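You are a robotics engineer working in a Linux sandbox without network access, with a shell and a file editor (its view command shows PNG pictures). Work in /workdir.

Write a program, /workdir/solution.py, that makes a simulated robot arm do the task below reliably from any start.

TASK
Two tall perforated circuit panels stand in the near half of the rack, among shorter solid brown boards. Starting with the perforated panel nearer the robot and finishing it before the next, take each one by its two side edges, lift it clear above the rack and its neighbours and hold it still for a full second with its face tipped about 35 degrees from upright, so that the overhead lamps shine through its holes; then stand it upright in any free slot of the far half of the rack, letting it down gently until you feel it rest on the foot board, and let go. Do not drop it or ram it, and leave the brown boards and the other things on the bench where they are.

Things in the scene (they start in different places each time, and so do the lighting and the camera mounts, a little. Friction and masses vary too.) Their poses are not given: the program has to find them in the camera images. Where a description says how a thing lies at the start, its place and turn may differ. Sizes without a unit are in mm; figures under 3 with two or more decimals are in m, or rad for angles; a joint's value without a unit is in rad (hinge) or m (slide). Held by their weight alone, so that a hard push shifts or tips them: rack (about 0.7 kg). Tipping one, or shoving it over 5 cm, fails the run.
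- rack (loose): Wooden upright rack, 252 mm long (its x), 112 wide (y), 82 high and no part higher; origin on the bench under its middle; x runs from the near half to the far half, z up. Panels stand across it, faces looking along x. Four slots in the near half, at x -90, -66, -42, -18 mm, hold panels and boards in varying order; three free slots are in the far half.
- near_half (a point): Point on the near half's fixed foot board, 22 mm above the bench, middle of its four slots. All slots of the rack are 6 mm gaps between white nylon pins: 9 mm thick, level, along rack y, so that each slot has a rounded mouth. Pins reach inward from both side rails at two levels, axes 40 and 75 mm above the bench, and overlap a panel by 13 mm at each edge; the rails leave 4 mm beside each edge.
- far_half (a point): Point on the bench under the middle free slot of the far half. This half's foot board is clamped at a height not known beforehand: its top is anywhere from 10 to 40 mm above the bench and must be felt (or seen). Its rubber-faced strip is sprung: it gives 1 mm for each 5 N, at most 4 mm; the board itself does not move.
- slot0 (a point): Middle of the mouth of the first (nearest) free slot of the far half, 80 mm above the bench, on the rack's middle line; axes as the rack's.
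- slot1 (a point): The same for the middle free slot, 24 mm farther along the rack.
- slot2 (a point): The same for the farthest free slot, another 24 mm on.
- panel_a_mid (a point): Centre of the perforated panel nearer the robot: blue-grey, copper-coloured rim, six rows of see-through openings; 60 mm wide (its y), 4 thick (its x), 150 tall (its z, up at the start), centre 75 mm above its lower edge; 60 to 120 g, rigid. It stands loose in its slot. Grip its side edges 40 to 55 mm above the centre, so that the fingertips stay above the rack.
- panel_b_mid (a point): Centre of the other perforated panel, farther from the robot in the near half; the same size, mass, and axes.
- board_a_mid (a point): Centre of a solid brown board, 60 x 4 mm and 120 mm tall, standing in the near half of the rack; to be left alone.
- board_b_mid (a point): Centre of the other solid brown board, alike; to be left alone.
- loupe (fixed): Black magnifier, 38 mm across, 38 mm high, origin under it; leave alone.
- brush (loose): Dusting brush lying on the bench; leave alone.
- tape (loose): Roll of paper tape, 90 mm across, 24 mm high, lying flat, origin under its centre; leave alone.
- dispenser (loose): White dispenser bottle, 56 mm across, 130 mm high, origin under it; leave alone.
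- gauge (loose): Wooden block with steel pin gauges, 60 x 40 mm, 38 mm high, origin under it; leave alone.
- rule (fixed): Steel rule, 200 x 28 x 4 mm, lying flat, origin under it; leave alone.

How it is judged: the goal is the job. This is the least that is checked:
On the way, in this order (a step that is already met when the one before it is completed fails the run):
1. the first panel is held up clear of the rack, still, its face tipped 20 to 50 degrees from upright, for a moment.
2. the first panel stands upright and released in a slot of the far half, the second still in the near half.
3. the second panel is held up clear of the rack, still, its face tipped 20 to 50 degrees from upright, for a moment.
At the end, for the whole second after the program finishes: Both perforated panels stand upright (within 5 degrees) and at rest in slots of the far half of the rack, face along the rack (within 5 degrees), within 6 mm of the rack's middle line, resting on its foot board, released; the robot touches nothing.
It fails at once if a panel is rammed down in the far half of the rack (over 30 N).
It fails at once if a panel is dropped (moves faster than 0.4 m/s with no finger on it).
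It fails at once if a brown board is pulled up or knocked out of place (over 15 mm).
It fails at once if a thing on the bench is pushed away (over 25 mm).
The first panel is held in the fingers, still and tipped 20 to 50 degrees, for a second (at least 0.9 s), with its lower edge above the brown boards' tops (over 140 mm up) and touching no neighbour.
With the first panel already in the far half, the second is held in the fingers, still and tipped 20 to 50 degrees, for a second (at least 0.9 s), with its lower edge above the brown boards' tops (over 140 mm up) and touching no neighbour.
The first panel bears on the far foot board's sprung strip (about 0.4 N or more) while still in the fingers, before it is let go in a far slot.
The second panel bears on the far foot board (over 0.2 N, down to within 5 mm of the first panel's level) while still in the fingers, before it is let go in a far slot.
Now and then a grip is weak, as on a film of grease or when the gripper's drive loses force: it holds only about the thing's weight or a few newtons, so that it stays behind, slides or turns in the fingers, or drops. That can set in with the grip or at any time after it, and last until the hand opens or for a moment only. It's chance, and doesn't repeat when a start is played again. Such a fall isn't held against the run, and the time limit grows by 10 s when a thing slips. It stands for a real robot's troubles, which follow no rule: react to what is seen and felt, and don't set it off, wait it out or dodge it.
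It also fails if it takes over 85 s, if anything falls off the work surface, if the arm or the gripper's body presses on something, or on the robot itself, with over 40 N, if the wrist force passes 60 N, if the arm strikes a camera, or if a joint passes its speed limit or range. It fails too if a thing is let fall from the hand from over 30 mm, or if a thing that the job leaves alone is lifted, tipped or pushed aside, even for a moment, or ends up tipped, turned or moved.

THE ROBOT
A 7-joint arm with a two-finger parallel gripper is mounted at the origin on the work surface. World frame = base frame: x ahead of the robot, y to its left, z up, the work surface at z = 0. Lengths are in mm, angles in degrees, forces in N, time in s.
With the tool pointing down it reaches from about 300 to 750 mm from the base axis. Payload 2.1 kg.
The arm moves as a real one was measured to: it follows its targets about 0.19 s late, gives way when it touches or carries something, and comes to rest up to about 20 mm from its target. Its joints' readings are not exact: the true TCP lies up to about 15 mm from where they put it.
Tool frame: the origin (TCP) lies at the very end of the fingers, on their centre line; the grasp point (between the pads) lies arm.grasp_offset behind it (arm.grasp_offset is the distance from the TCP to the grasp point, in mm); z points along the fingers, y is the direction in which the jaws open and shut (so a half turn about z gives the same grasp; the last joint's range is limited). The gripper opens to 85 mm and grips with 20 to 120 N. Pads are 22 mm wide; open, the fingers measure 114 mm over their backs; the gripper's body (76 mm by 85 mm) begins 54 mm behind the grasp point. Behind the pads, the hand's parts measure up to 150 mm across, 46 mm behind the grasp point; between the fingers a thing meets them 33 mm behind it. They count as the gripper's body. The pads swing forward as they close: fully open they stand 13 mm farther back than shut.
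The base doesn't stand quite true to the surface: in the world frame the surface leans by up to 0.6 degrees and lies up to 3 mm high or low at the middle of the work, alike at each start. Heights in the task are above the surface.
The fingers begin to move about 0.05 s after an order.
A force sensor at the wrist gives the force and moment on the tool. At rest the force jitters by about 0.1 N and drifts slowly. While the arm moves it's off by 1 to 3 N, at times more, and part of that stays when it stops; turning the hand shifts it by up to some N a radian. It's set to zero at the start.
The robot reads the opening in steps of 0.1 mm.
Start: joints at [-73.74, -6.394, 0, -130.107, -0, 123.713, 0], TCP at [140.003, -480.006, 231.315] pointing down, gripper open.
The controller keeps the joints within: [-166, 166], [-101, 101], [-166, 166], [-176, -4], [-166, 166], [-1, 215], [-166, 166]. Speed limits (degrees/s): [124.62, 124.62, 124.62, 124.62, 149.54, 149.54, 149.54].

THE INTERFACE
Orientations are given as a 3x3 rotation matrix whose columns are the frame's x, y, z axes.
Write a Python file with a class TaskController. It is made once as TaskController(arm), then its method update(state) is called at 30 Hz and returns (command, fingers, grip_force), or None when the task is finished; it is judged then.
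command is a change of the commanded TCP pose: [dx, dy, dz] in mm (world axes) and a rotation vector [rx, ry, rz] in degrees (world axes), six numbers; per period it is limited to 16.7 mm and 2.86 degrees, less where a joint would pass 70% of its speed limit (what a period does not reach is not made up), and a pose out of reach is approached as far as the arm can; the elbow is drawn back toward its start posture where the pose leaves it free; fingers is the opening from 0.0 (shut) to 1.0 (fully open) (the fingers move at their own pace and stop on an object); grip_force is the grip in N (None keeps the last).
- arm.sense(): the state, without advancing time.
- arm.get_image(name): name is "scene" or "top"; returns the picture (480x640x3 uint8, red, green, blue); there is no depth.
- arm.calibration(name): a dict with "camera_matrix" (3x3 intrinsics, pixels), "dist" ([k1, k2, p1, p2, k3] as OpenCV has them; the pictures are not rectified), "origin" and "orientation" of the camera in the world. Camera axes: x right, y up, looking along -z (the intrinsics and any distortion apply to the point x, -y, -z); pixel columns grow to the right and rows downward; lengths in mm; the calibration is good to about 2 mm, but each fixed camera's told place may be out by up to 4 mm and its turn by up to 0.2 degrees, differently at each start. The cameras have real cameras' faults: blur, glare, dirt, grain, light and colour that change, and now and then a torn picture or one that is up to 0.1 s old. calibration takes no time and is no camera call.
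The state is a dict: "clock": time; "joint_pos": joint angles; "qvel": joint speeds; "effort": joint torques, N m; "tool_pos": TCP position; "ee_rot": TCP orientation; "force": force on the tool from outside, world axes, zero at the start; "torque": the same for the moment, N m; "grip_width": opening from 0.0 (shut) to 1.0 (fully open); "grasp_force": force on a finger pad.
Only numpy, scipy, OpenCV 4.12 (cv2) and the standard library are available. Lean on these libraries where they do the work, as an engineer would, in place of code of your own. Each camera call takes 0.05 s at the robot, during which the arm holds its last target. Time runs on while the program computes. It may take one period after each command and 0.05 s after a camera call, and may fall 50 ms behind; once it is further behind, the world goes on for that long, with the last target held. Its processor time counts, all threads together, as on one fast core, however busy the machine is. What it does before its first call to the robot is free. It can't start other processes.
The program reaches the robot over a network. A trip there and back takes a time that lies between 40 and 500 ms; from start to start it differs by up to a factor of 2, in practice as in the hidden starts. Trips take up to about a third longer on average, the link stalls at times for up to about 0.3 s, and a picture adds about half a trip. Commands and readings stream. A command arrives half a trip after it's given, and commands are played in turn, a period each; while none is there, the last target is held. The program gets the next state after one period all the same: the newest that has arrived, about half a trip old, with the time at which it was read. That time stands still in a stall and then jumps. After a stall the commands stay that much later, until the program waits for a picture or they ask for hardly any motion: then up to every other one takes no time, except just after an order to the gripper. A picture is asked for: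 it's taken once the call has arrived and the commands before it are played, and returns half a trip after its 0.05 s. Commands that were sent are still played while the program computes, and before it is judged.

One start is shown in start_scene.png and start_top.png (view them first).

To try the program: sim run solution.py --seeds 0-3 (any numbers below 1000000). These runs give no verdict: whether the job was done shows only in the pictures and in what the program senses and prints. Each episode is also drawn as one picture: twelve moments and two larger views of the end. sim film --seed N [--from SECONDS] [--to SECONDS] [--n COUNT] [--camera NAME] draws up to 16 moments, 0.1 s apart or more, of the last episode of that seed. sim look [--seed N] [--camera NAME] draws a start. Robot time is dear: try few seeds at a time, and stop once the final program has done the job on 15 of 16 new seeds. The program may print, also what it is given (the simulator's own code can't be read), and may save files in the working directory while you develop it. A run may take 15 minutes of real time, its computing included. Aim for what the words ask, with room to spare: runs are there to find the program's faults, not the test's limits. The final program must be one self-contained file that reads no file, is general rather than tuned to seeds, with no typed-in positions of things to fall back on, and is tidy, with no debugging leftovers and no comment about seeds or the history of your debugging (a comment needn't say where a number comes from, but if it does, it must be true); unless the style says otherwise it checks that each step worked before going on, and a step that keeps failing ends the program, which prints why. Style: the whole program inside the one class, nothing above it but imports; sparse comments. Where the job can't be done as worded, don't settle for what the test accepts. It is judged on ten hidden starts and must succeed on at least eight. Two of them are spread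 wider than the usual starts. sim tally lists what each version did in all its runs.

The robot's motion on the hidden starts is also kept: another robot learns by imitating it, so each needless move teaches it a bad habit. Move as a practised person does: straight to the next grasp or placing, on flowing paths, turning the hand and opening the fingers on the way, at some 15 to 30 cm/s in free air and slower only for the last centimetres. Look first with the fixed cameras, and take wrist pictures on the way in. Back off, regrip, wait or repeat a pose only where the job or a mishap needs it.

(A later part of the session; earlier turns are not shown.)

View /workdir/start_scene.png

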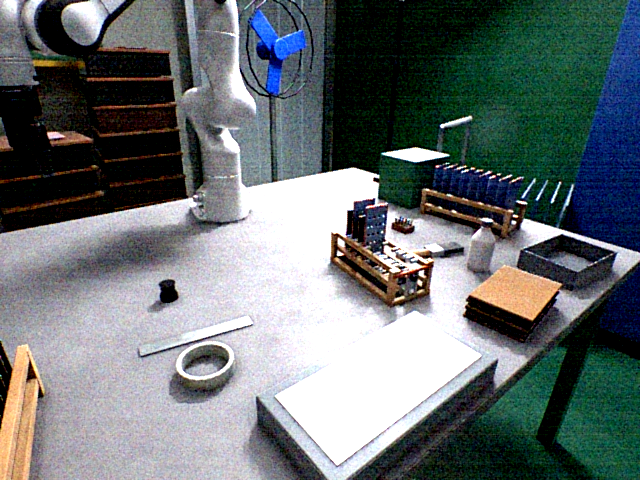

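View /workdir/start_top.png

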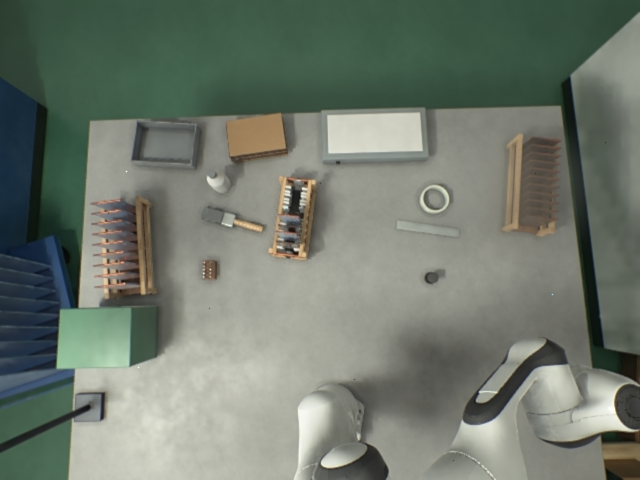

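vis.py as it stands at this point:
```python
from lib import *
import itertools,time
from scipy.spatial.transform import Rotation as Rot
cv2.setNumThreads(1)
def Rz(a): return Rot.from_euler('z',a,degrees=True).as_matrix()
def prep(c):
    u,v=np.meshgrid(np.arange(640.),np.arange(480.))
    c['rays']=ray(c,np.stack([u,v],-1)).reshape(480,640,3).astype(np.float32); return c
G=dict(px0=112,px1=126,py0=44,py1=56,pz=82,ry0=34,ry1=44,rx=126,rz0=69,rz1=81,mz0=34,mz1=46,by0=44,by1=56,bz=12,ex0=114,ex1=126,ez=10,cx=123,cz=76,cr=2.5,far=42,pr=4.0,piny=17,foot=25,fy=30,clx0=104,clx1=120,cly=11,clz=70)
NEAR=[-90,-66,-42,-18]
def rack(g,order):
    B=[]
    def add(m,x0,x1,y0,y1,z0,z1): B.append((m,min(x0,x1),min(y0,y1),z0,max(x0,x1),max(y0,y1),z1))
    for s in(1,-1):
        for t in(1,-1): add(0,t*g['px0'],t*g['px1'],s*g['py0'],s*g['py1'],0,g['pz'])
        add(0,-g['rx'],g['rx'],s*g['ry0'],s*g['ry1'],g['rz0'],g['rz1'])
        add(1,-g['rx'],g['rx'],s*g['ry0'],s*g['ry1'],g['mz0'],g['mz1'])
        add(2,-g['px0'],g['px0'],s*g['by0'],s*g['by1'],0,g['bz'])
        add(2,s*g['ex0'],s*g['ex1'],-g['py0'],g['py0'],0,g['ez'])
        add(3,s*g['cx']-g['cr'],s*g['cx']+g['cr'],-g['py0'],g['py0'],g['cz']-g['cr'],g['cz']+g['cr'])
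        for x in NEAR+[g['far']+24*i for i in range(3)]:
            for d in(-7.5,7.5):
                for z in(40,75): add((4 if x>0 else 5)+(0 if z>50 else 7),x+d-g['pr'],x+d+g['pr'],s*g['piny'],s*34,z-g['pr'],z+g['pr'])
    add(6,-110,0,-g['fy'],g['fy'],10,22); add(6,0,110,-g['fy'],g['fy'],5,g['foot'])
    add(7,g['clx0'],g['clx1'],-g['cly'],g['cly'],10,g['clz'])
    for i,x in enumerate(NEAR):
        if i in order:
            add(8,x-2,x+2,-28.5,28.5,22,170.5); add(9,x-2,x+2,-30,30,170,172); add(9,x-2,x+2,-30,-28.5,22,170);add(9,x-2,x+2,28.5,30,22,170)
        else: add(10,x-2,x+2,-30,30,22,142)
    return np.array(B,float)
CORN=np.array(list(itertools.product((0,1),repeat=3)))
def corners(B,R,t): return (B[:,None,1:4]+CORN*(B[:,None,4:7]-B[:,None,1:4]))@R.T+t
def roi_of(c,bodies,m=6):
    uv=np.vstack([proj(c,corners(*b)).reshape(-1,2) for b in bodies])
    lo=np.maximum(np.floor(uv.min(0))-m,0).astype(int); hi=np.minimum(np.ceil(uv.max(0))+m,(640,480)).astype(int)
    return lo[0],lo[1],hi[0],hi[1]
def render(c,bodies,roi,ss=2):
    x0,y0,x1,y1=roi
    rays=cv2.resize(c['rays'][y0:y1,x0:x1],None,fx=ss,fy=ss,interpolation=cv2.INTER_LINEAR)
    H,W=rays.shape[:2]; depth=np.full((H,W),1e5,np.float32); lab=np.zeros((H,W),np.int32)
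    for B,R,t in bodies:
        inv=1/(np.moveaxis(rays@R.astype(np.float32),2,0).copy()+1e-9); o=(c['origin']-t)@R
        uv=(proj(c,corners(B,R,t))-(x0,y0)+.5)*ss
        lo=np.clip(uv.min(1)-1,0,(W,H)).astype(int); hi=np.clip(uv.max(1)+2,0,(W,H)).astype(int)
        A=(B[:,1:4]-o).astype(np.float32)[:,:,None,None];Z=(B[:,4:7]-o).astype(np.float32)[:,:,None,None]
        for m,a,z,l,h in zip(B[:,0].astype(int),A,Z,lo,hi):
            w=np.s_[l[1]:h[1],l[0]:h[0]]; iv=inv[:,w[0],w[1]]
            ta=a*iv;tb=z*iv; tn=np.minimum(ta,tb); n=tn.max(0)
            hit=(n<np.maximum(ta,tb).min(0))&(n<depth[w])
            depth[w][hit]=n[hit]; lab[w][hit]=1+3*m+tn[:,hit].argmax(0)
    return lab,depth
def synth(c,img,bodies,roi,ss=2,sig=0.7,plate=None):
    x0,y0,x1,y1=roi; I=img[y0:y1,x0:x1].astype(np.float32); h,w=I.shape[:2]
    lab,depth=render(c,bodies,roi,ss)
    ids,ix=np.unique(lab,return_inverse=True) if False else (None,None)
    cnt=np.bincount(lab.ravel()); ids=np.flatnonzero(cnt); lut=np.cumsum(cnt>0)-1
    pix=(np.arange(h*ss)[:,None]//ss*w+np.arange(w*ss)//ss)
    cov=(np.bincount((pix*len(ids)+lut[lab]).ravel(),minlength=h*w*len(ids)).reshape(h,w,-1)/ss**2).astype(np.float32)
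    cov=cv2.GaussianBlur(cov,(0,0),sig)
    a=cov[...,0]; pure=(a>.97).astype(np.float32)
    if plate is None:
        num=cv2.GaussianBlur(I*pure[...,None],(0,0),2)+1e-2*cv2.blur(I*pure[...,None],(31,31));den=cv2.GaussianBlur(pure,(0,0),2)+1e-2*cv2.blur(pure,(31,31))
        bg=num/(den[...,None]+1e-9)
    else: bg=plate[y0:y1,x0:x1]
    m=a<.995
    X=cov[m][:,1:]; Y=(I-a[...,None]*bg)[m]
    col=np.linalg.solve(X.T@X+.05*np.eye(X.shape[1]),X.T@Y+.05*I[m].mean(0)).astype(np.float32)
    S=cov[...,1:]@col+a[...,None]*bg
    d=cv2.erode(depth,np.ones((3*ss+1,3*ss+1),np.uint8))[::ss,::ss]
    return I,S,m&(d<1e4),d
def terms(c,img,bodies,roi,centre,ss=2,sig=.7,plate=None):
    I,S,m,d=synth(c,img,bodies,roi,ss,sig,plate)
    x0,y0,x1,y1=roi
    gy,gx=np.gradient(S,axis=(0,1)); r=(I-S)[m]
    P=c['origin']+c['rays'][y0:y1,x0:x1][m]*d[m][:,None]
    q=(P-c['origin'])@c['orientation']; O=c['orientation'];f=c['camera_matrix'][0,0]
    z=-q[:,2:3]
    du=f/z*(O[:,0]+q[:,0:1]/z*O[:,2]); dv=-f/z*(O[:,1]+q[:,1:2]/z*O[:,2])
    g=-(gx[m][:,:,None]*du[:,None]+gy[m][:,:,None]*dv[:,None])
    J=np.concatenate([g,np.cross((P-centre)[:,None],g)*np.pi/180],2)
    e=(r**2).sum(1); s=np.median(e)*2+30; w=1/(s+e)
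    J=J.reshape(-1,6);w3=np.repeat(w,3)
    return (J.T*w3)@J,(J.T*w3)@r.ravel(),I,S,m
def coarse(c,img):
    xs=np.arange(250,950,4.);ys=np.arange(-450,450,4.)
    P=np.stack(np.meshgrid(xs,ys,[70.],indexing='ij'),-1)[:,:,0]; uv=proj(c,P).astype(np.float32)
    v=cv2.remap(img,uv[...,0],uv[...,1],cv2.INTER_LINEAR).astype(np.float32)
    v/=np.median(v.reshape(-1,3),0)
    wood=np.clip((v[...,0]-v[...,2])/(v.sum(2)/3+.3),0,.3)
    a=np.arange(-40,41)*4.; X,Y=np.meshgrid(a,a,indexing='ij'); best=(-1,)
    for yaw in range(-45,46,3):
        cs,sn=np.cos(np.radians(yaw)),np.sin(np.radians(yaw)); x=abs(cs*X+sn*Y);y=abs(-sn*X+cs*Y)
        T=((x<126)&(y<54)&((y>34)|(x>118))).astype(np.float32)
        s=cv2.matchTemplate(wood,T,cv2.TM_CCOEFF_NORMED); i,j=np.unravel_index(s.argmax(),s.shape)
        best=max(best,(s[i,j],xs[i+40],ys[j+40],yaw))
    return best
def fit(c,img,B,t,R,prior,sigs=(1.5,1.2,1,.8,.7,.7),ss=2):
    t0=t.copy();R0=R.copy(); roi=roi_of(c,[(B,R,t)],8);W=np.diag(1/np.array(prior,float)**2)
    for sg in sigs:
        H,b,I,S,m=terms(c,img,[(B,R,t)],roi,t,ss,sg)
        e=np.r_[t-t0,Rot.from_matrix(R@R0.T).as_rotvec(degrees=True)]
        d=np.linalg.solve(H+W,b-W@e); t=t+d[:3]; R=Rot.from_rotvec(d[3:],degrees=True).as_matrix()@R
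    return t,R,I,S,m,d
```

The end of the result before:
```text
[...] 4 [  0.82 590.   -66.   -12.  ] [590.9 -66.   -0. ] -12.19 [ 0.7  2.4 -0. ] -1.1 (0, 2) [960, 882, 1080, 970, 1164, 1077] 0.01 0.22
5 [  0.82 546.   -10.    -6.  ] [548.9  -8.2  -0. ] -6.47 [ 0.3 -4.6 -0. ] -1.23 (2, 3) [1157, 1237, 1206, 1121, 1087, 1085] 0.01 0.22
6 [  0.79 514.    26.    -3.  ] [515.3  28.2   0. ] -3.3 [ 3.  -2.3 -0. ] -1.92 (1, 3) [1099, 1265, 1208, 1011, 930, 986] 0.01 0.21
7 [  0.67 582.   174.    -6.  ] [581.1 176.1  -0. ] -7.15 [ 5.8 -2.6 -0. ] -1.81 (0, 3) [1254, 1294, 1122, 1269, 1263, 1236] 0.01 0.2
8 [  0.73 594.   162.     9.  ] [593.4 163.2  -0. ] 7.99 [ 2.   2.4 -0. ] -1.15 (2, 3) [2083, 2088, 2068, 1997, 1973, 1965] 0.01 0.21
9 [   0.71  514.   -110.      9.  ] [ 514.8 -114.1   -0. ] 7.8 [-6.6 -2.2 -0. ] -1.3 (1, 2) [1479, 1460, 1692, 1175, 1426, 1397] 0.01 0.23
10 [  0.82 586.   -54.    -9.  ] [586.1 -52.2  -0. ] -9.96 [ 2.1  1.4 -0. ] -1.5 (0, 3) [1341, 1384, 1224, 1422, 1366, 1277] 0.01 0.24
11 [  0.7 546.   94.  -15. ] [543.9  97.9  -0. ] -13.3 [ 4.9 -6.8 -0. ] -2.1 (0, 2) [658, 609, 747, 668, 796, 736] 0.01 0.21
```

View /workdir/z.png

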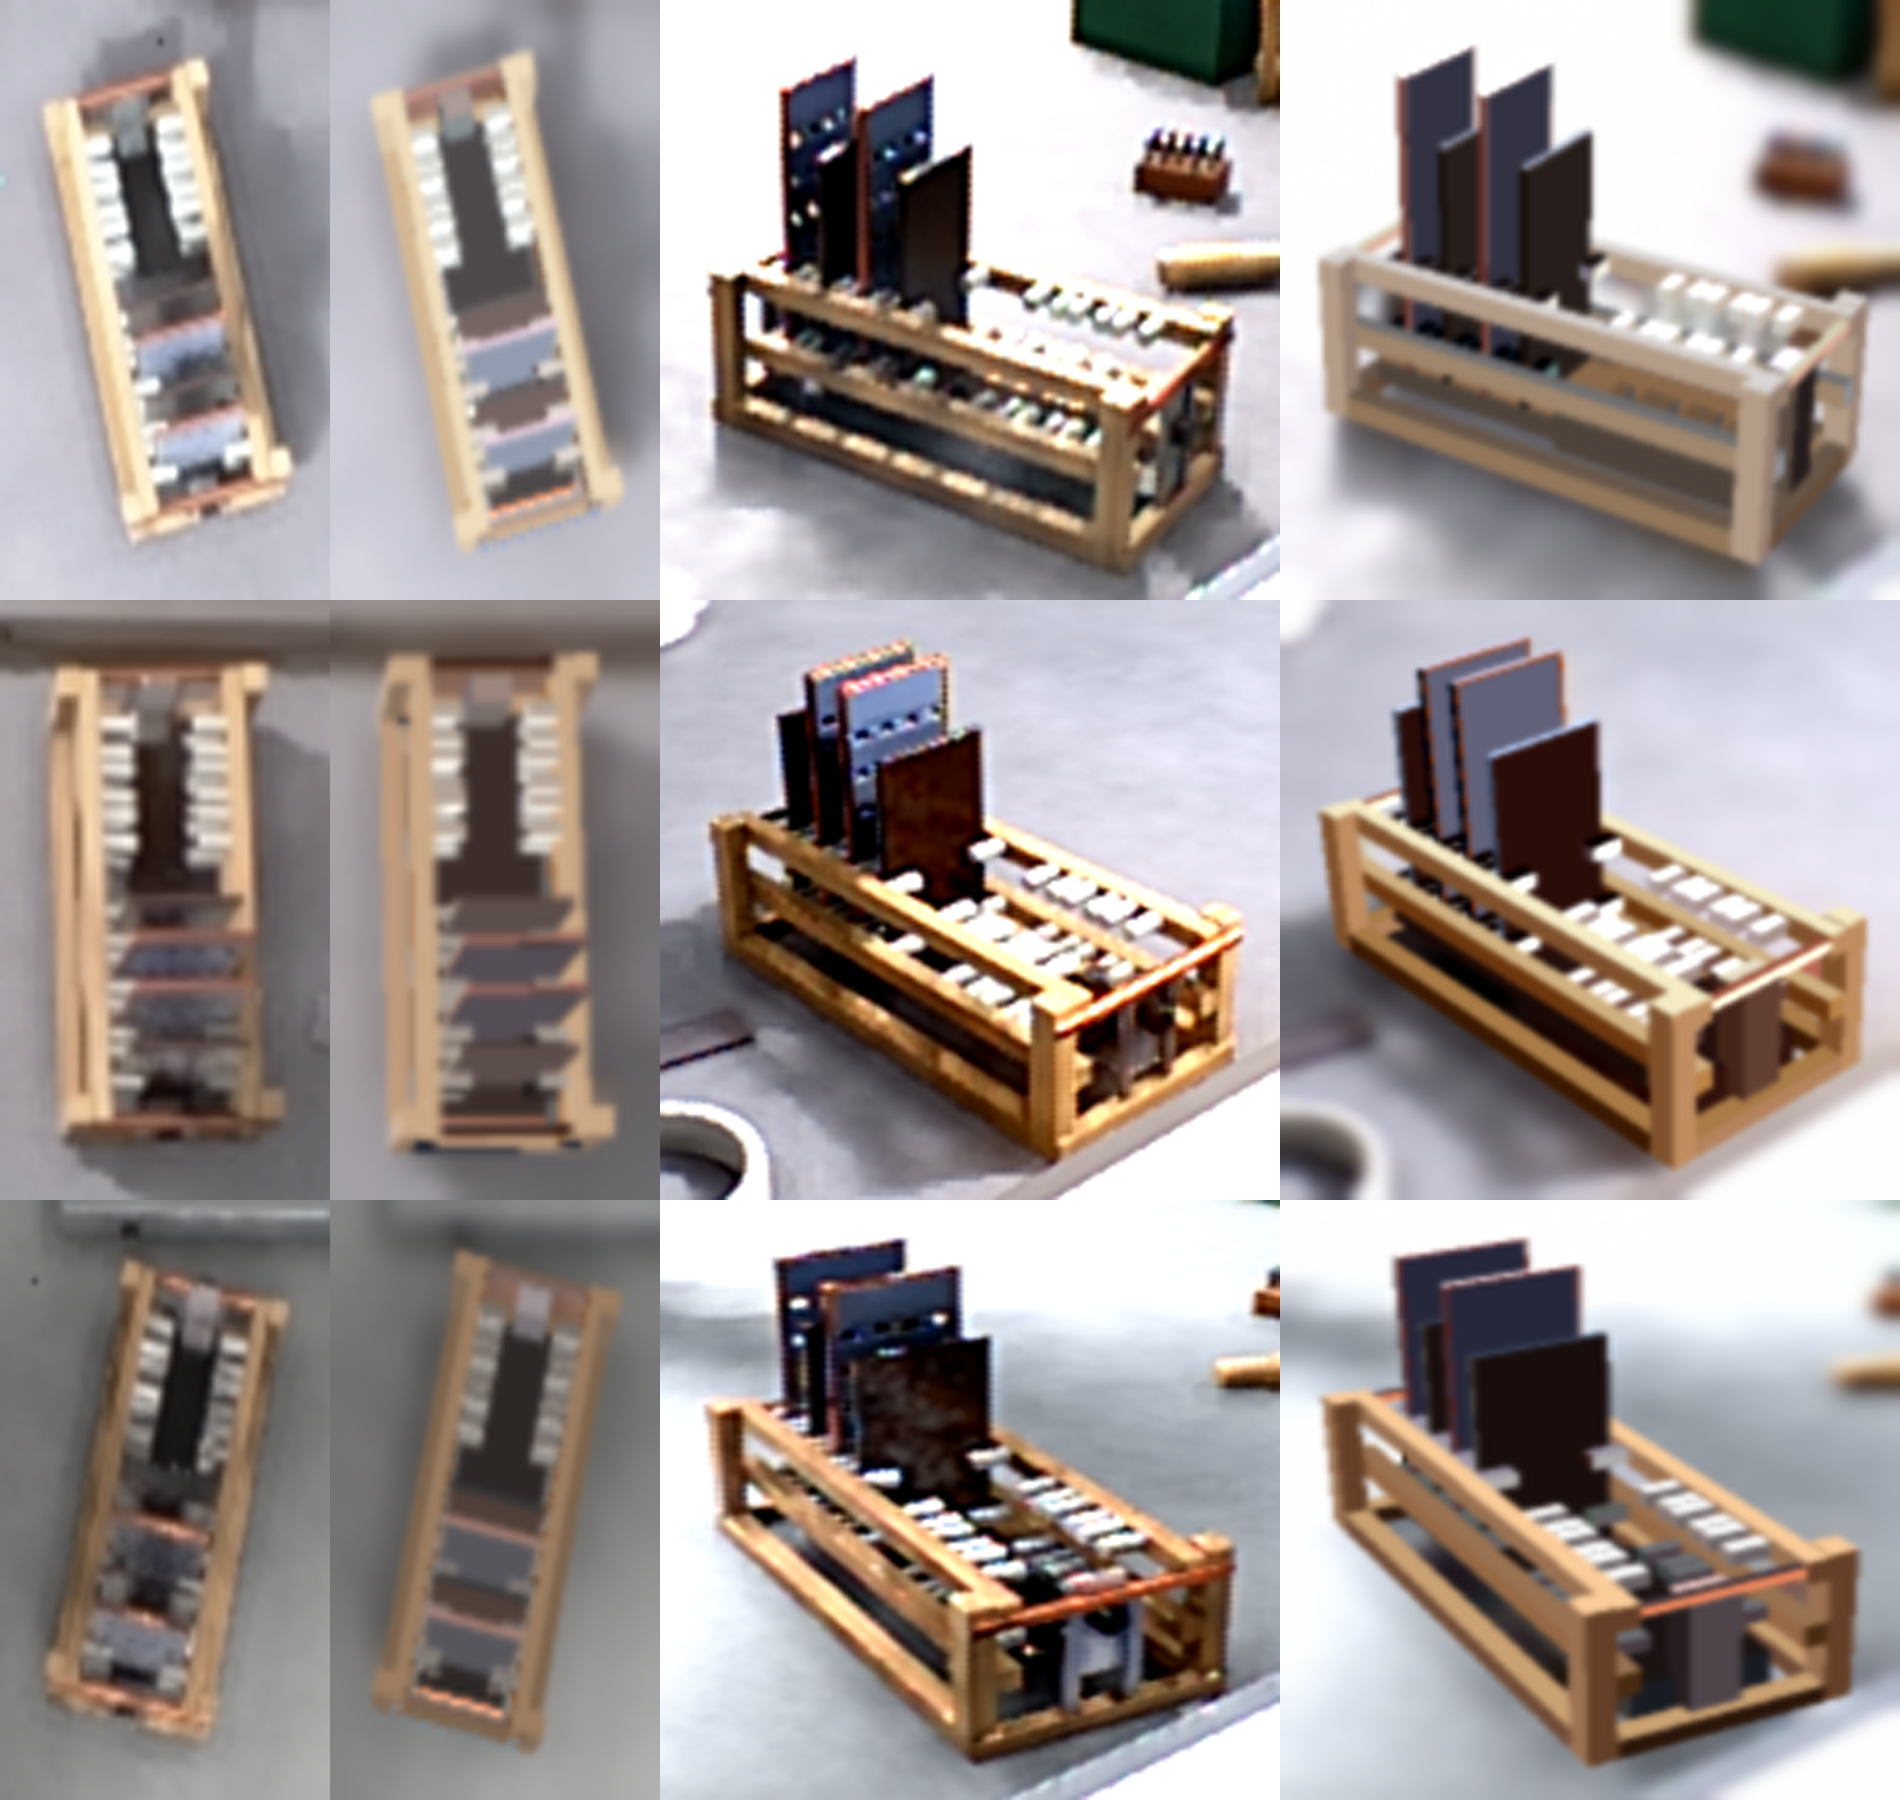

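```bash
cd /workdir; sed -i "s/add(3,s\*g\['cx'\]-g\['cr'\],s\*g\['cx'\]+g\['cr'\],-g\['py0'\],g\['py0'\]/add(3,s*g['cx']-g['cr'],s*g['cx']+g['cr'],-g['cy'],g['cy']/; s/cr=2.5,/cr=2.5,cy=52,/" vis.py
cat > t2.py <<'E'
from vis import *
from multiprocessing import Pool
F=pickle.load(open('fits.pkl','rb'));F[5]['o']=(1,3);F[8]['o']=(1,3)
D=[]
for i in range(12):
    d=load(i)
    for n in('top','scene'): D.append((prep(d['cal'][n]),np.mean(d['ims'][n],0).astype(np.float32),F[i]['o'],n,i))
P=[F[i][n] for *_,n,i in D]
def refit(a):
    k,g,p=a;c,im,o,n,i=D[k]
    return fit(c,im,rack(g,o),p[0],p[1],[5,5,.01 if n=='top' else 2,.01,.01,5],sigs=(1.2,1,.8,.7,.7,.7),ss=3)[:2]
def cost(a):
    k,g,p=a;c,im,o,n,i=D[k];roi=roi_of(c,[(rack(G,o),p[1],p[0])],6)
    I,S,m,_=synth(c,im,[(rack(g,o),p[1],p[0])],roi,3,.8 if n=='top' else .6)
    return np.log(1+((I-S)**2).sum(2)/(300 if n=='top' else 1500)).sum()
if __name__=='__main__':
  g=dict(G);g.update(px0=108,px1=121,rx=121,ex0=108,ex1=121)
  with Pool(4) as pool:
    for step in(2,2,1,1,1,.5,.5):
        P=pool.map(refit,[(k,g,P[k]) for k in range(24)])
        f=lambda g:sum(pool.map(cost,[(k,g,P[k]) for k in range(24)]))
        cur=f(g)
        for key in g:
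            for s in(step,-step):
                h=dict(g);h[key]+=s;v=f(h)
                if v<cur: g,cur=h,v;break
        print(round(cur),g,flush=True)
    P=pool.map(refit,[(k,g,P[k]) for k in range(24)])
  yaw=lambda R:np.degrees(np.arctan2(R[1,0],R[0,0]))
  for i in range(12): print(i,(P[2*i+1][0]-P[2*i][0]).round(1),round(yaw(P[2*i+1][1])-yaw(P[2*i][1]),2))
  pickle.dump((g,P),open('geo.pkl','wb'))
E
time OMP_NUM_THREADS=1 python3 t2.py
```

```text
166784 {'px0': 108, 'px1': 121, 'py0': 44, 'py1': 56, 'pz': 82, 'ry0': 34, 'ry1': 44, 'rx': 121, 'rz0': 69, 'rz1': 81, 'mz0': 34, 'mz1': 44, 'by0': 44, 'by1': 54, 'bz': 10, 'ex0': 110, 'ex1': 121, 'ez': 10, 'cx': 123, 'cz': 74, 'cr': 2.5, 'cy': 50, 'far': 40, 'pr': 6.0, 'piny': 17, 'foot': 23, 'fy': 32, 'clx0': 102, 'clx1': 122, 'cly': 13, 'clz': 70}
158253 {'px0': 108, 'px1': 121, 'py0': 44, 'py1': 56, 'pz': 82, 'ry0': 34, 'ry1': 44, 'rx': 121, 'rz0': 69, 'rz1': 81, 'mz0': 34, 'mz1': 46, 'by0': 42, 'by1': 52, 'bz': 10, 'ex0': 112, 'ex1': 119, 'ez': 10, 'cx': 121, 'cz': 72, 'cr': 2.5, 'cy': 50, 'far': 38, 'pr': 4.0, 'piny': 17, 'foot': 21, 'fy': 32, 'clx0': 100, 'clx1': 124, 'cly': 11, 'clz': 70}
154800 {'px0': 107, 'px1': 120, 'py0': 44, 'py1': 56, 'pz': 82, 'ry0': 34, 'ry1': 44, 'rx': 121, 'rz0': 69, 'rz1': 81, 'mz0': 34, 'mz1': 45, 'by0': 42, 'by1': 51, 'bz': 10, 'ex0': 113, 'ex1': 118, 'ez': 10, 'cx': 121, 'cz': 71, 'cr': 2.5, 'cy': 49, 'far': 37, 'pr': 4.0, 'piny': 16, 'foot': 20, 'fy': 32, 'clx0': 99, 'clx1': 125, 'cly': 11, 'clz': 69}
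152707 {'px0': 107, 'px1': 120, 'py0': 44, 'py1': 55, 'pz': 81, 'ry0': 34, 'ry1': 44, 'rx': 120, 'rz0': 69, 'rz1': 81, 'mz0': 34, 'mz1': 45, 'by0': 42, 'by1': 50, 'bz': 10, 'ex0': 113, 'ex1': 118, 'ez': 10, 'cx': 121, 'cz': 71, 'cr': 2.5, 'cy': 48, 'far': 36, 'pr': 4.0, 'piny': 16, 'foot': 19, 'fy': 32, 'clx0': 100, 'clx1': 124, 'cly': 12, 'clz': 69}
151315 {'px0': 106, 'px1': 120, 'py0': 44, 'py1': 55, 'pz': 82, 'ry0': 34, 'ry1': 43, 'rx': 120, 'rz0': 69, 'rz1': 80, 'mz0': 33, 'mz1': 45, 'by0': 42, 'by1': 49, 'bz': 10, 'ex0': 113, 'ex1': 118, 'ez': 10, 'cx': 120, 'cz': 71, 'cr': 2.5, 'cy': 49, 'far': 35, 'pr': 4.0, 'piny': 16, 'foot': 20, 'fy': 32, 'clx0': 99, 'clx1': 123, 'cly': 13, 'clz': 69}
150338 {'px0': 106, 'px1': 119.5, 'py0': 44, 'py1': 55, 'pz': 81.5, 'ry0': 34.5, 'ry1': 43, 'rx': 119.5, 'rz0': 69, 'rz1': 80, 'mz0': 33.5, 'mz1': 45, 'by0': 41.5, 'by1': 48.5, 'bz': 9.5, 'ex0': 112.5, 'ex1': 117.5, 'ez': 10.5, 'cx': 120, 'cz': 71, 'cr': 2.5, 'cy': 49, 'far': 35, 'pr': 4.0, 'piny': 16, 'foot': 20.5, 'fy': 32, 'clx0': 98.5, 'clx1': 122.5, 'cly': 13, 'clz': 68.5}
149983 {'px0': 106, 'px1': 119.5, 'py0': 44, 'py1': 55, 'pz': 81.5, 'ry0': 34.5, 'ry1': 43, 'rx': 119.0, 'rz0': 69, 'rz1': 80, 'mz0': 33.5, 'mz1': 45, 'by0': 41.5, 'by1': 48.0, 'bz': 9.5, 'ex0': 112.5, 'ex1': 117.0, 'ez': 11.0, 'cx': 119.5, 'cz': 71, 'cr': 2.5, 'cy': 49.5, 'far': 34.5, 'pr': 4.0, 'piny': 16, 'foot': 21.0, 'fy': 32.5, 'clx0': 98.5, 'clx1': 122.0, 'cly': 13, 'clz': 68.5}
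0 [-5.6 -2.1  1.4] -0.78
1 [ 1.  -3.7 -7.2] -1.18
2 [-5.1 -0.2 -3.8] -0.25
3 [-3.5  4.4 -6.5] -0.41
4 [ 5.3 -1.3  1.2] -0.01
5 [ 0.4 -2.3 -3.1] -0.15
6 [ 4.6 -1.4 -1.7] -0.43
7 [ 5.   0.2 -2.5] -0.82
8 [ -3.4  10.6 -11.3] 0.77
9 [-7.9 -0.9 -1.3] -0.32
10 [ 3.5  2.7 -2.6] -0.58
11 [ 5.2 -5.6 -2.6] -0.37

real	0m26.153s
user	1m33.356s
sys	0m0.799s
```

```bash
cd /workdir; python3 - <<'E'
s=open('vis.py').read()
s=s.replace("    return np.array(B,float)\n","    return np.array(B,float)\n",1)
s=s.replace("    for i,x in enumerate(NEAR):\n        if i in order","    for i,x in enumerate(NEAR):\n        x=x+g.get('nx',0)\n        if i in order")
s=s.replace("add(3,s*g['cx']-g['cr'],s*g['cx']+g['cr']","add(3,s*g['cx']-g['cr']+g.get('cdx',0),s*g['cx']+g['cr']+g.get('cdx',0)")
open('vis.py','w').write(s)
s=open('t2.py').read()
s=s.replace("g=dict(G);g.update(px0=108,px1=121,rx=121,ex0=108,ex1=121)","g,P=pickle.load(open('geo.pkl','rb'));g.update(nx=0,cdx=0,cx=123,cz=74,cy=54)")
s=s.replace("(2,2,1,1,1,.5,.5)","(2,1,1,1,.5,.5,.5)").replace("else 2,","else 3,")
s+="""
  for key,vals in(('far',np.arange(28,42)),('nx',np.arange(-3,4))):
    for n in(0,1): print(key,n,[(int(v),round(sum(cost((k,dict(g,**{key:v}),P[k])) for k in range(n,24,2)))) for v in vals])
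  rows=[]
  for i in(1,3,8):
    r=[]
    for k,w in((2*i,330),(2*i+1,620)):
      c,im,o,n,_=D[k];b=[(rack(g,o),P[k][1],P[k][0])];I,S,m,_=synth(c,im,b,roi_of(c,b),3,.6)
      r+=[cv2.resize(np.clip(x,0,255).astype(np.uint8),(w,600),interpolation=cv2.INTER_CUBIC) for x in(I,S)]
    rows.append(np.hstack(r))
  cv2.imwrite('z.png',np.vstack(rows)[:,:,::-1])
"""
open('t2.py','w').write(s)
E
OMP_NUM_THREADS=1 python3 t2.py | tail -18
```

View /workdir/z.png

```text
146434 {'px0': 106, 'px1': 119.0, 'py0': 43, 'py1': 55, 'pz': 81.5, 'ry0': 34.5, 'ry1': 42.5, 'rx': 118.5, 'rz0': 68.5, 'rz1': 80, 'mz0': 33.0, 'mz1': 45, 'by0': 42.0, 'by1': 43.5, 'bz': 9.5, 'ex0': 112.5, 'ex1': 112.0, 'ez': 12.0, 'cx': 119.0, 'cz': 70.0, 'cr': 2.5, 'cy': 51, 'far': 34.5, 'pr': 4.0, 'piny': 16, 'foot': 21.5, 'fy': 32.5, 'clx0': 97.5, 'clx1': 120.5, 'cly': 13, 'clz': 67.5, 'nx': 1, 'cdx': -1}
146377 {'px0': 106, 'px1': 119.0, 'py0': 43, 'py1': 55, 'pz': 81.5, 'ry0': 34.5, 'ry1': 42.0, 'rx': 118.5, 'rz0': 68.5, 'rz1': 80, 'mz0': 33.0, 'mz1': 45, 'by0': 41.5, 'by1': 43.0, 'bz': 9.0, 'ex0': 112.5, 'ex1': 112.0, 'ez': 12.0, 'cx': 119.0, 'cz': 70.0, 'cr': 2.5, 'cy': 51, 'far': 34.5, 'pr': 4.0, 'piny': 16, 'foot': 22.0, 'fy': 32.5, 'clx0': 97.5, 'clx1': 120.5, 'cly': 13, 'clz': 67.5, 'nx': 1, 'cdx': -1}
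0 [-5.  -3.3  2.6] -0.68
1 [ 1.5 -5.7 -6. ] -0.89
2 [-3.1 -2.5 -2.5] -0.18
3 [-1.   2.2 -4.4] -0.31
4 [ 6.8 -3.3  2.5] -0.03
5 [ 1.5 -2.9 -2.4] -0.07
6 [ 3.5 -0.  -2.2] 0.05
7 [ 7.6 -3.3 -0.8] -0.69
8 [ 4.4 -2.4 -6.9] 0.04
9 [-6.8 -1.4 -0.5] -0.2
10 [ 4.6  1.5 -1.6] -0.45
11 [ 5.4 -5.9 -2.5] -0.26
far 0 [(28, 54666), (29, 53679), (30, 52727), (31, 51854), (32, 51049), (33, 50508), (34, 50364), (35, 50597), (36, 51027), (37, 51383), (38, 51900), (39, 52583), (40, 53364), (41, 54411)]
far 1 [(28, 101609), (29, 101661), (30, 101342), (31, 100510), (32, 99164), (33, 97579), (34, 96379), (35, 96209), (36, 97386), (37, 99224), (38, 101042), (39, 102515), (40, 103583), (41, 104148)]
nx 0 [(-3, 53196), (-2, 52314), (-1, 51455), (0, 50748), (1, 50430), (2, 50515), (3, 50820)]
nx 1 [(-3, 102818), (-2, 100583), (-1, 98435), (0, 96752), (1, 96113), (2, 96524), (3, 98046)]
```

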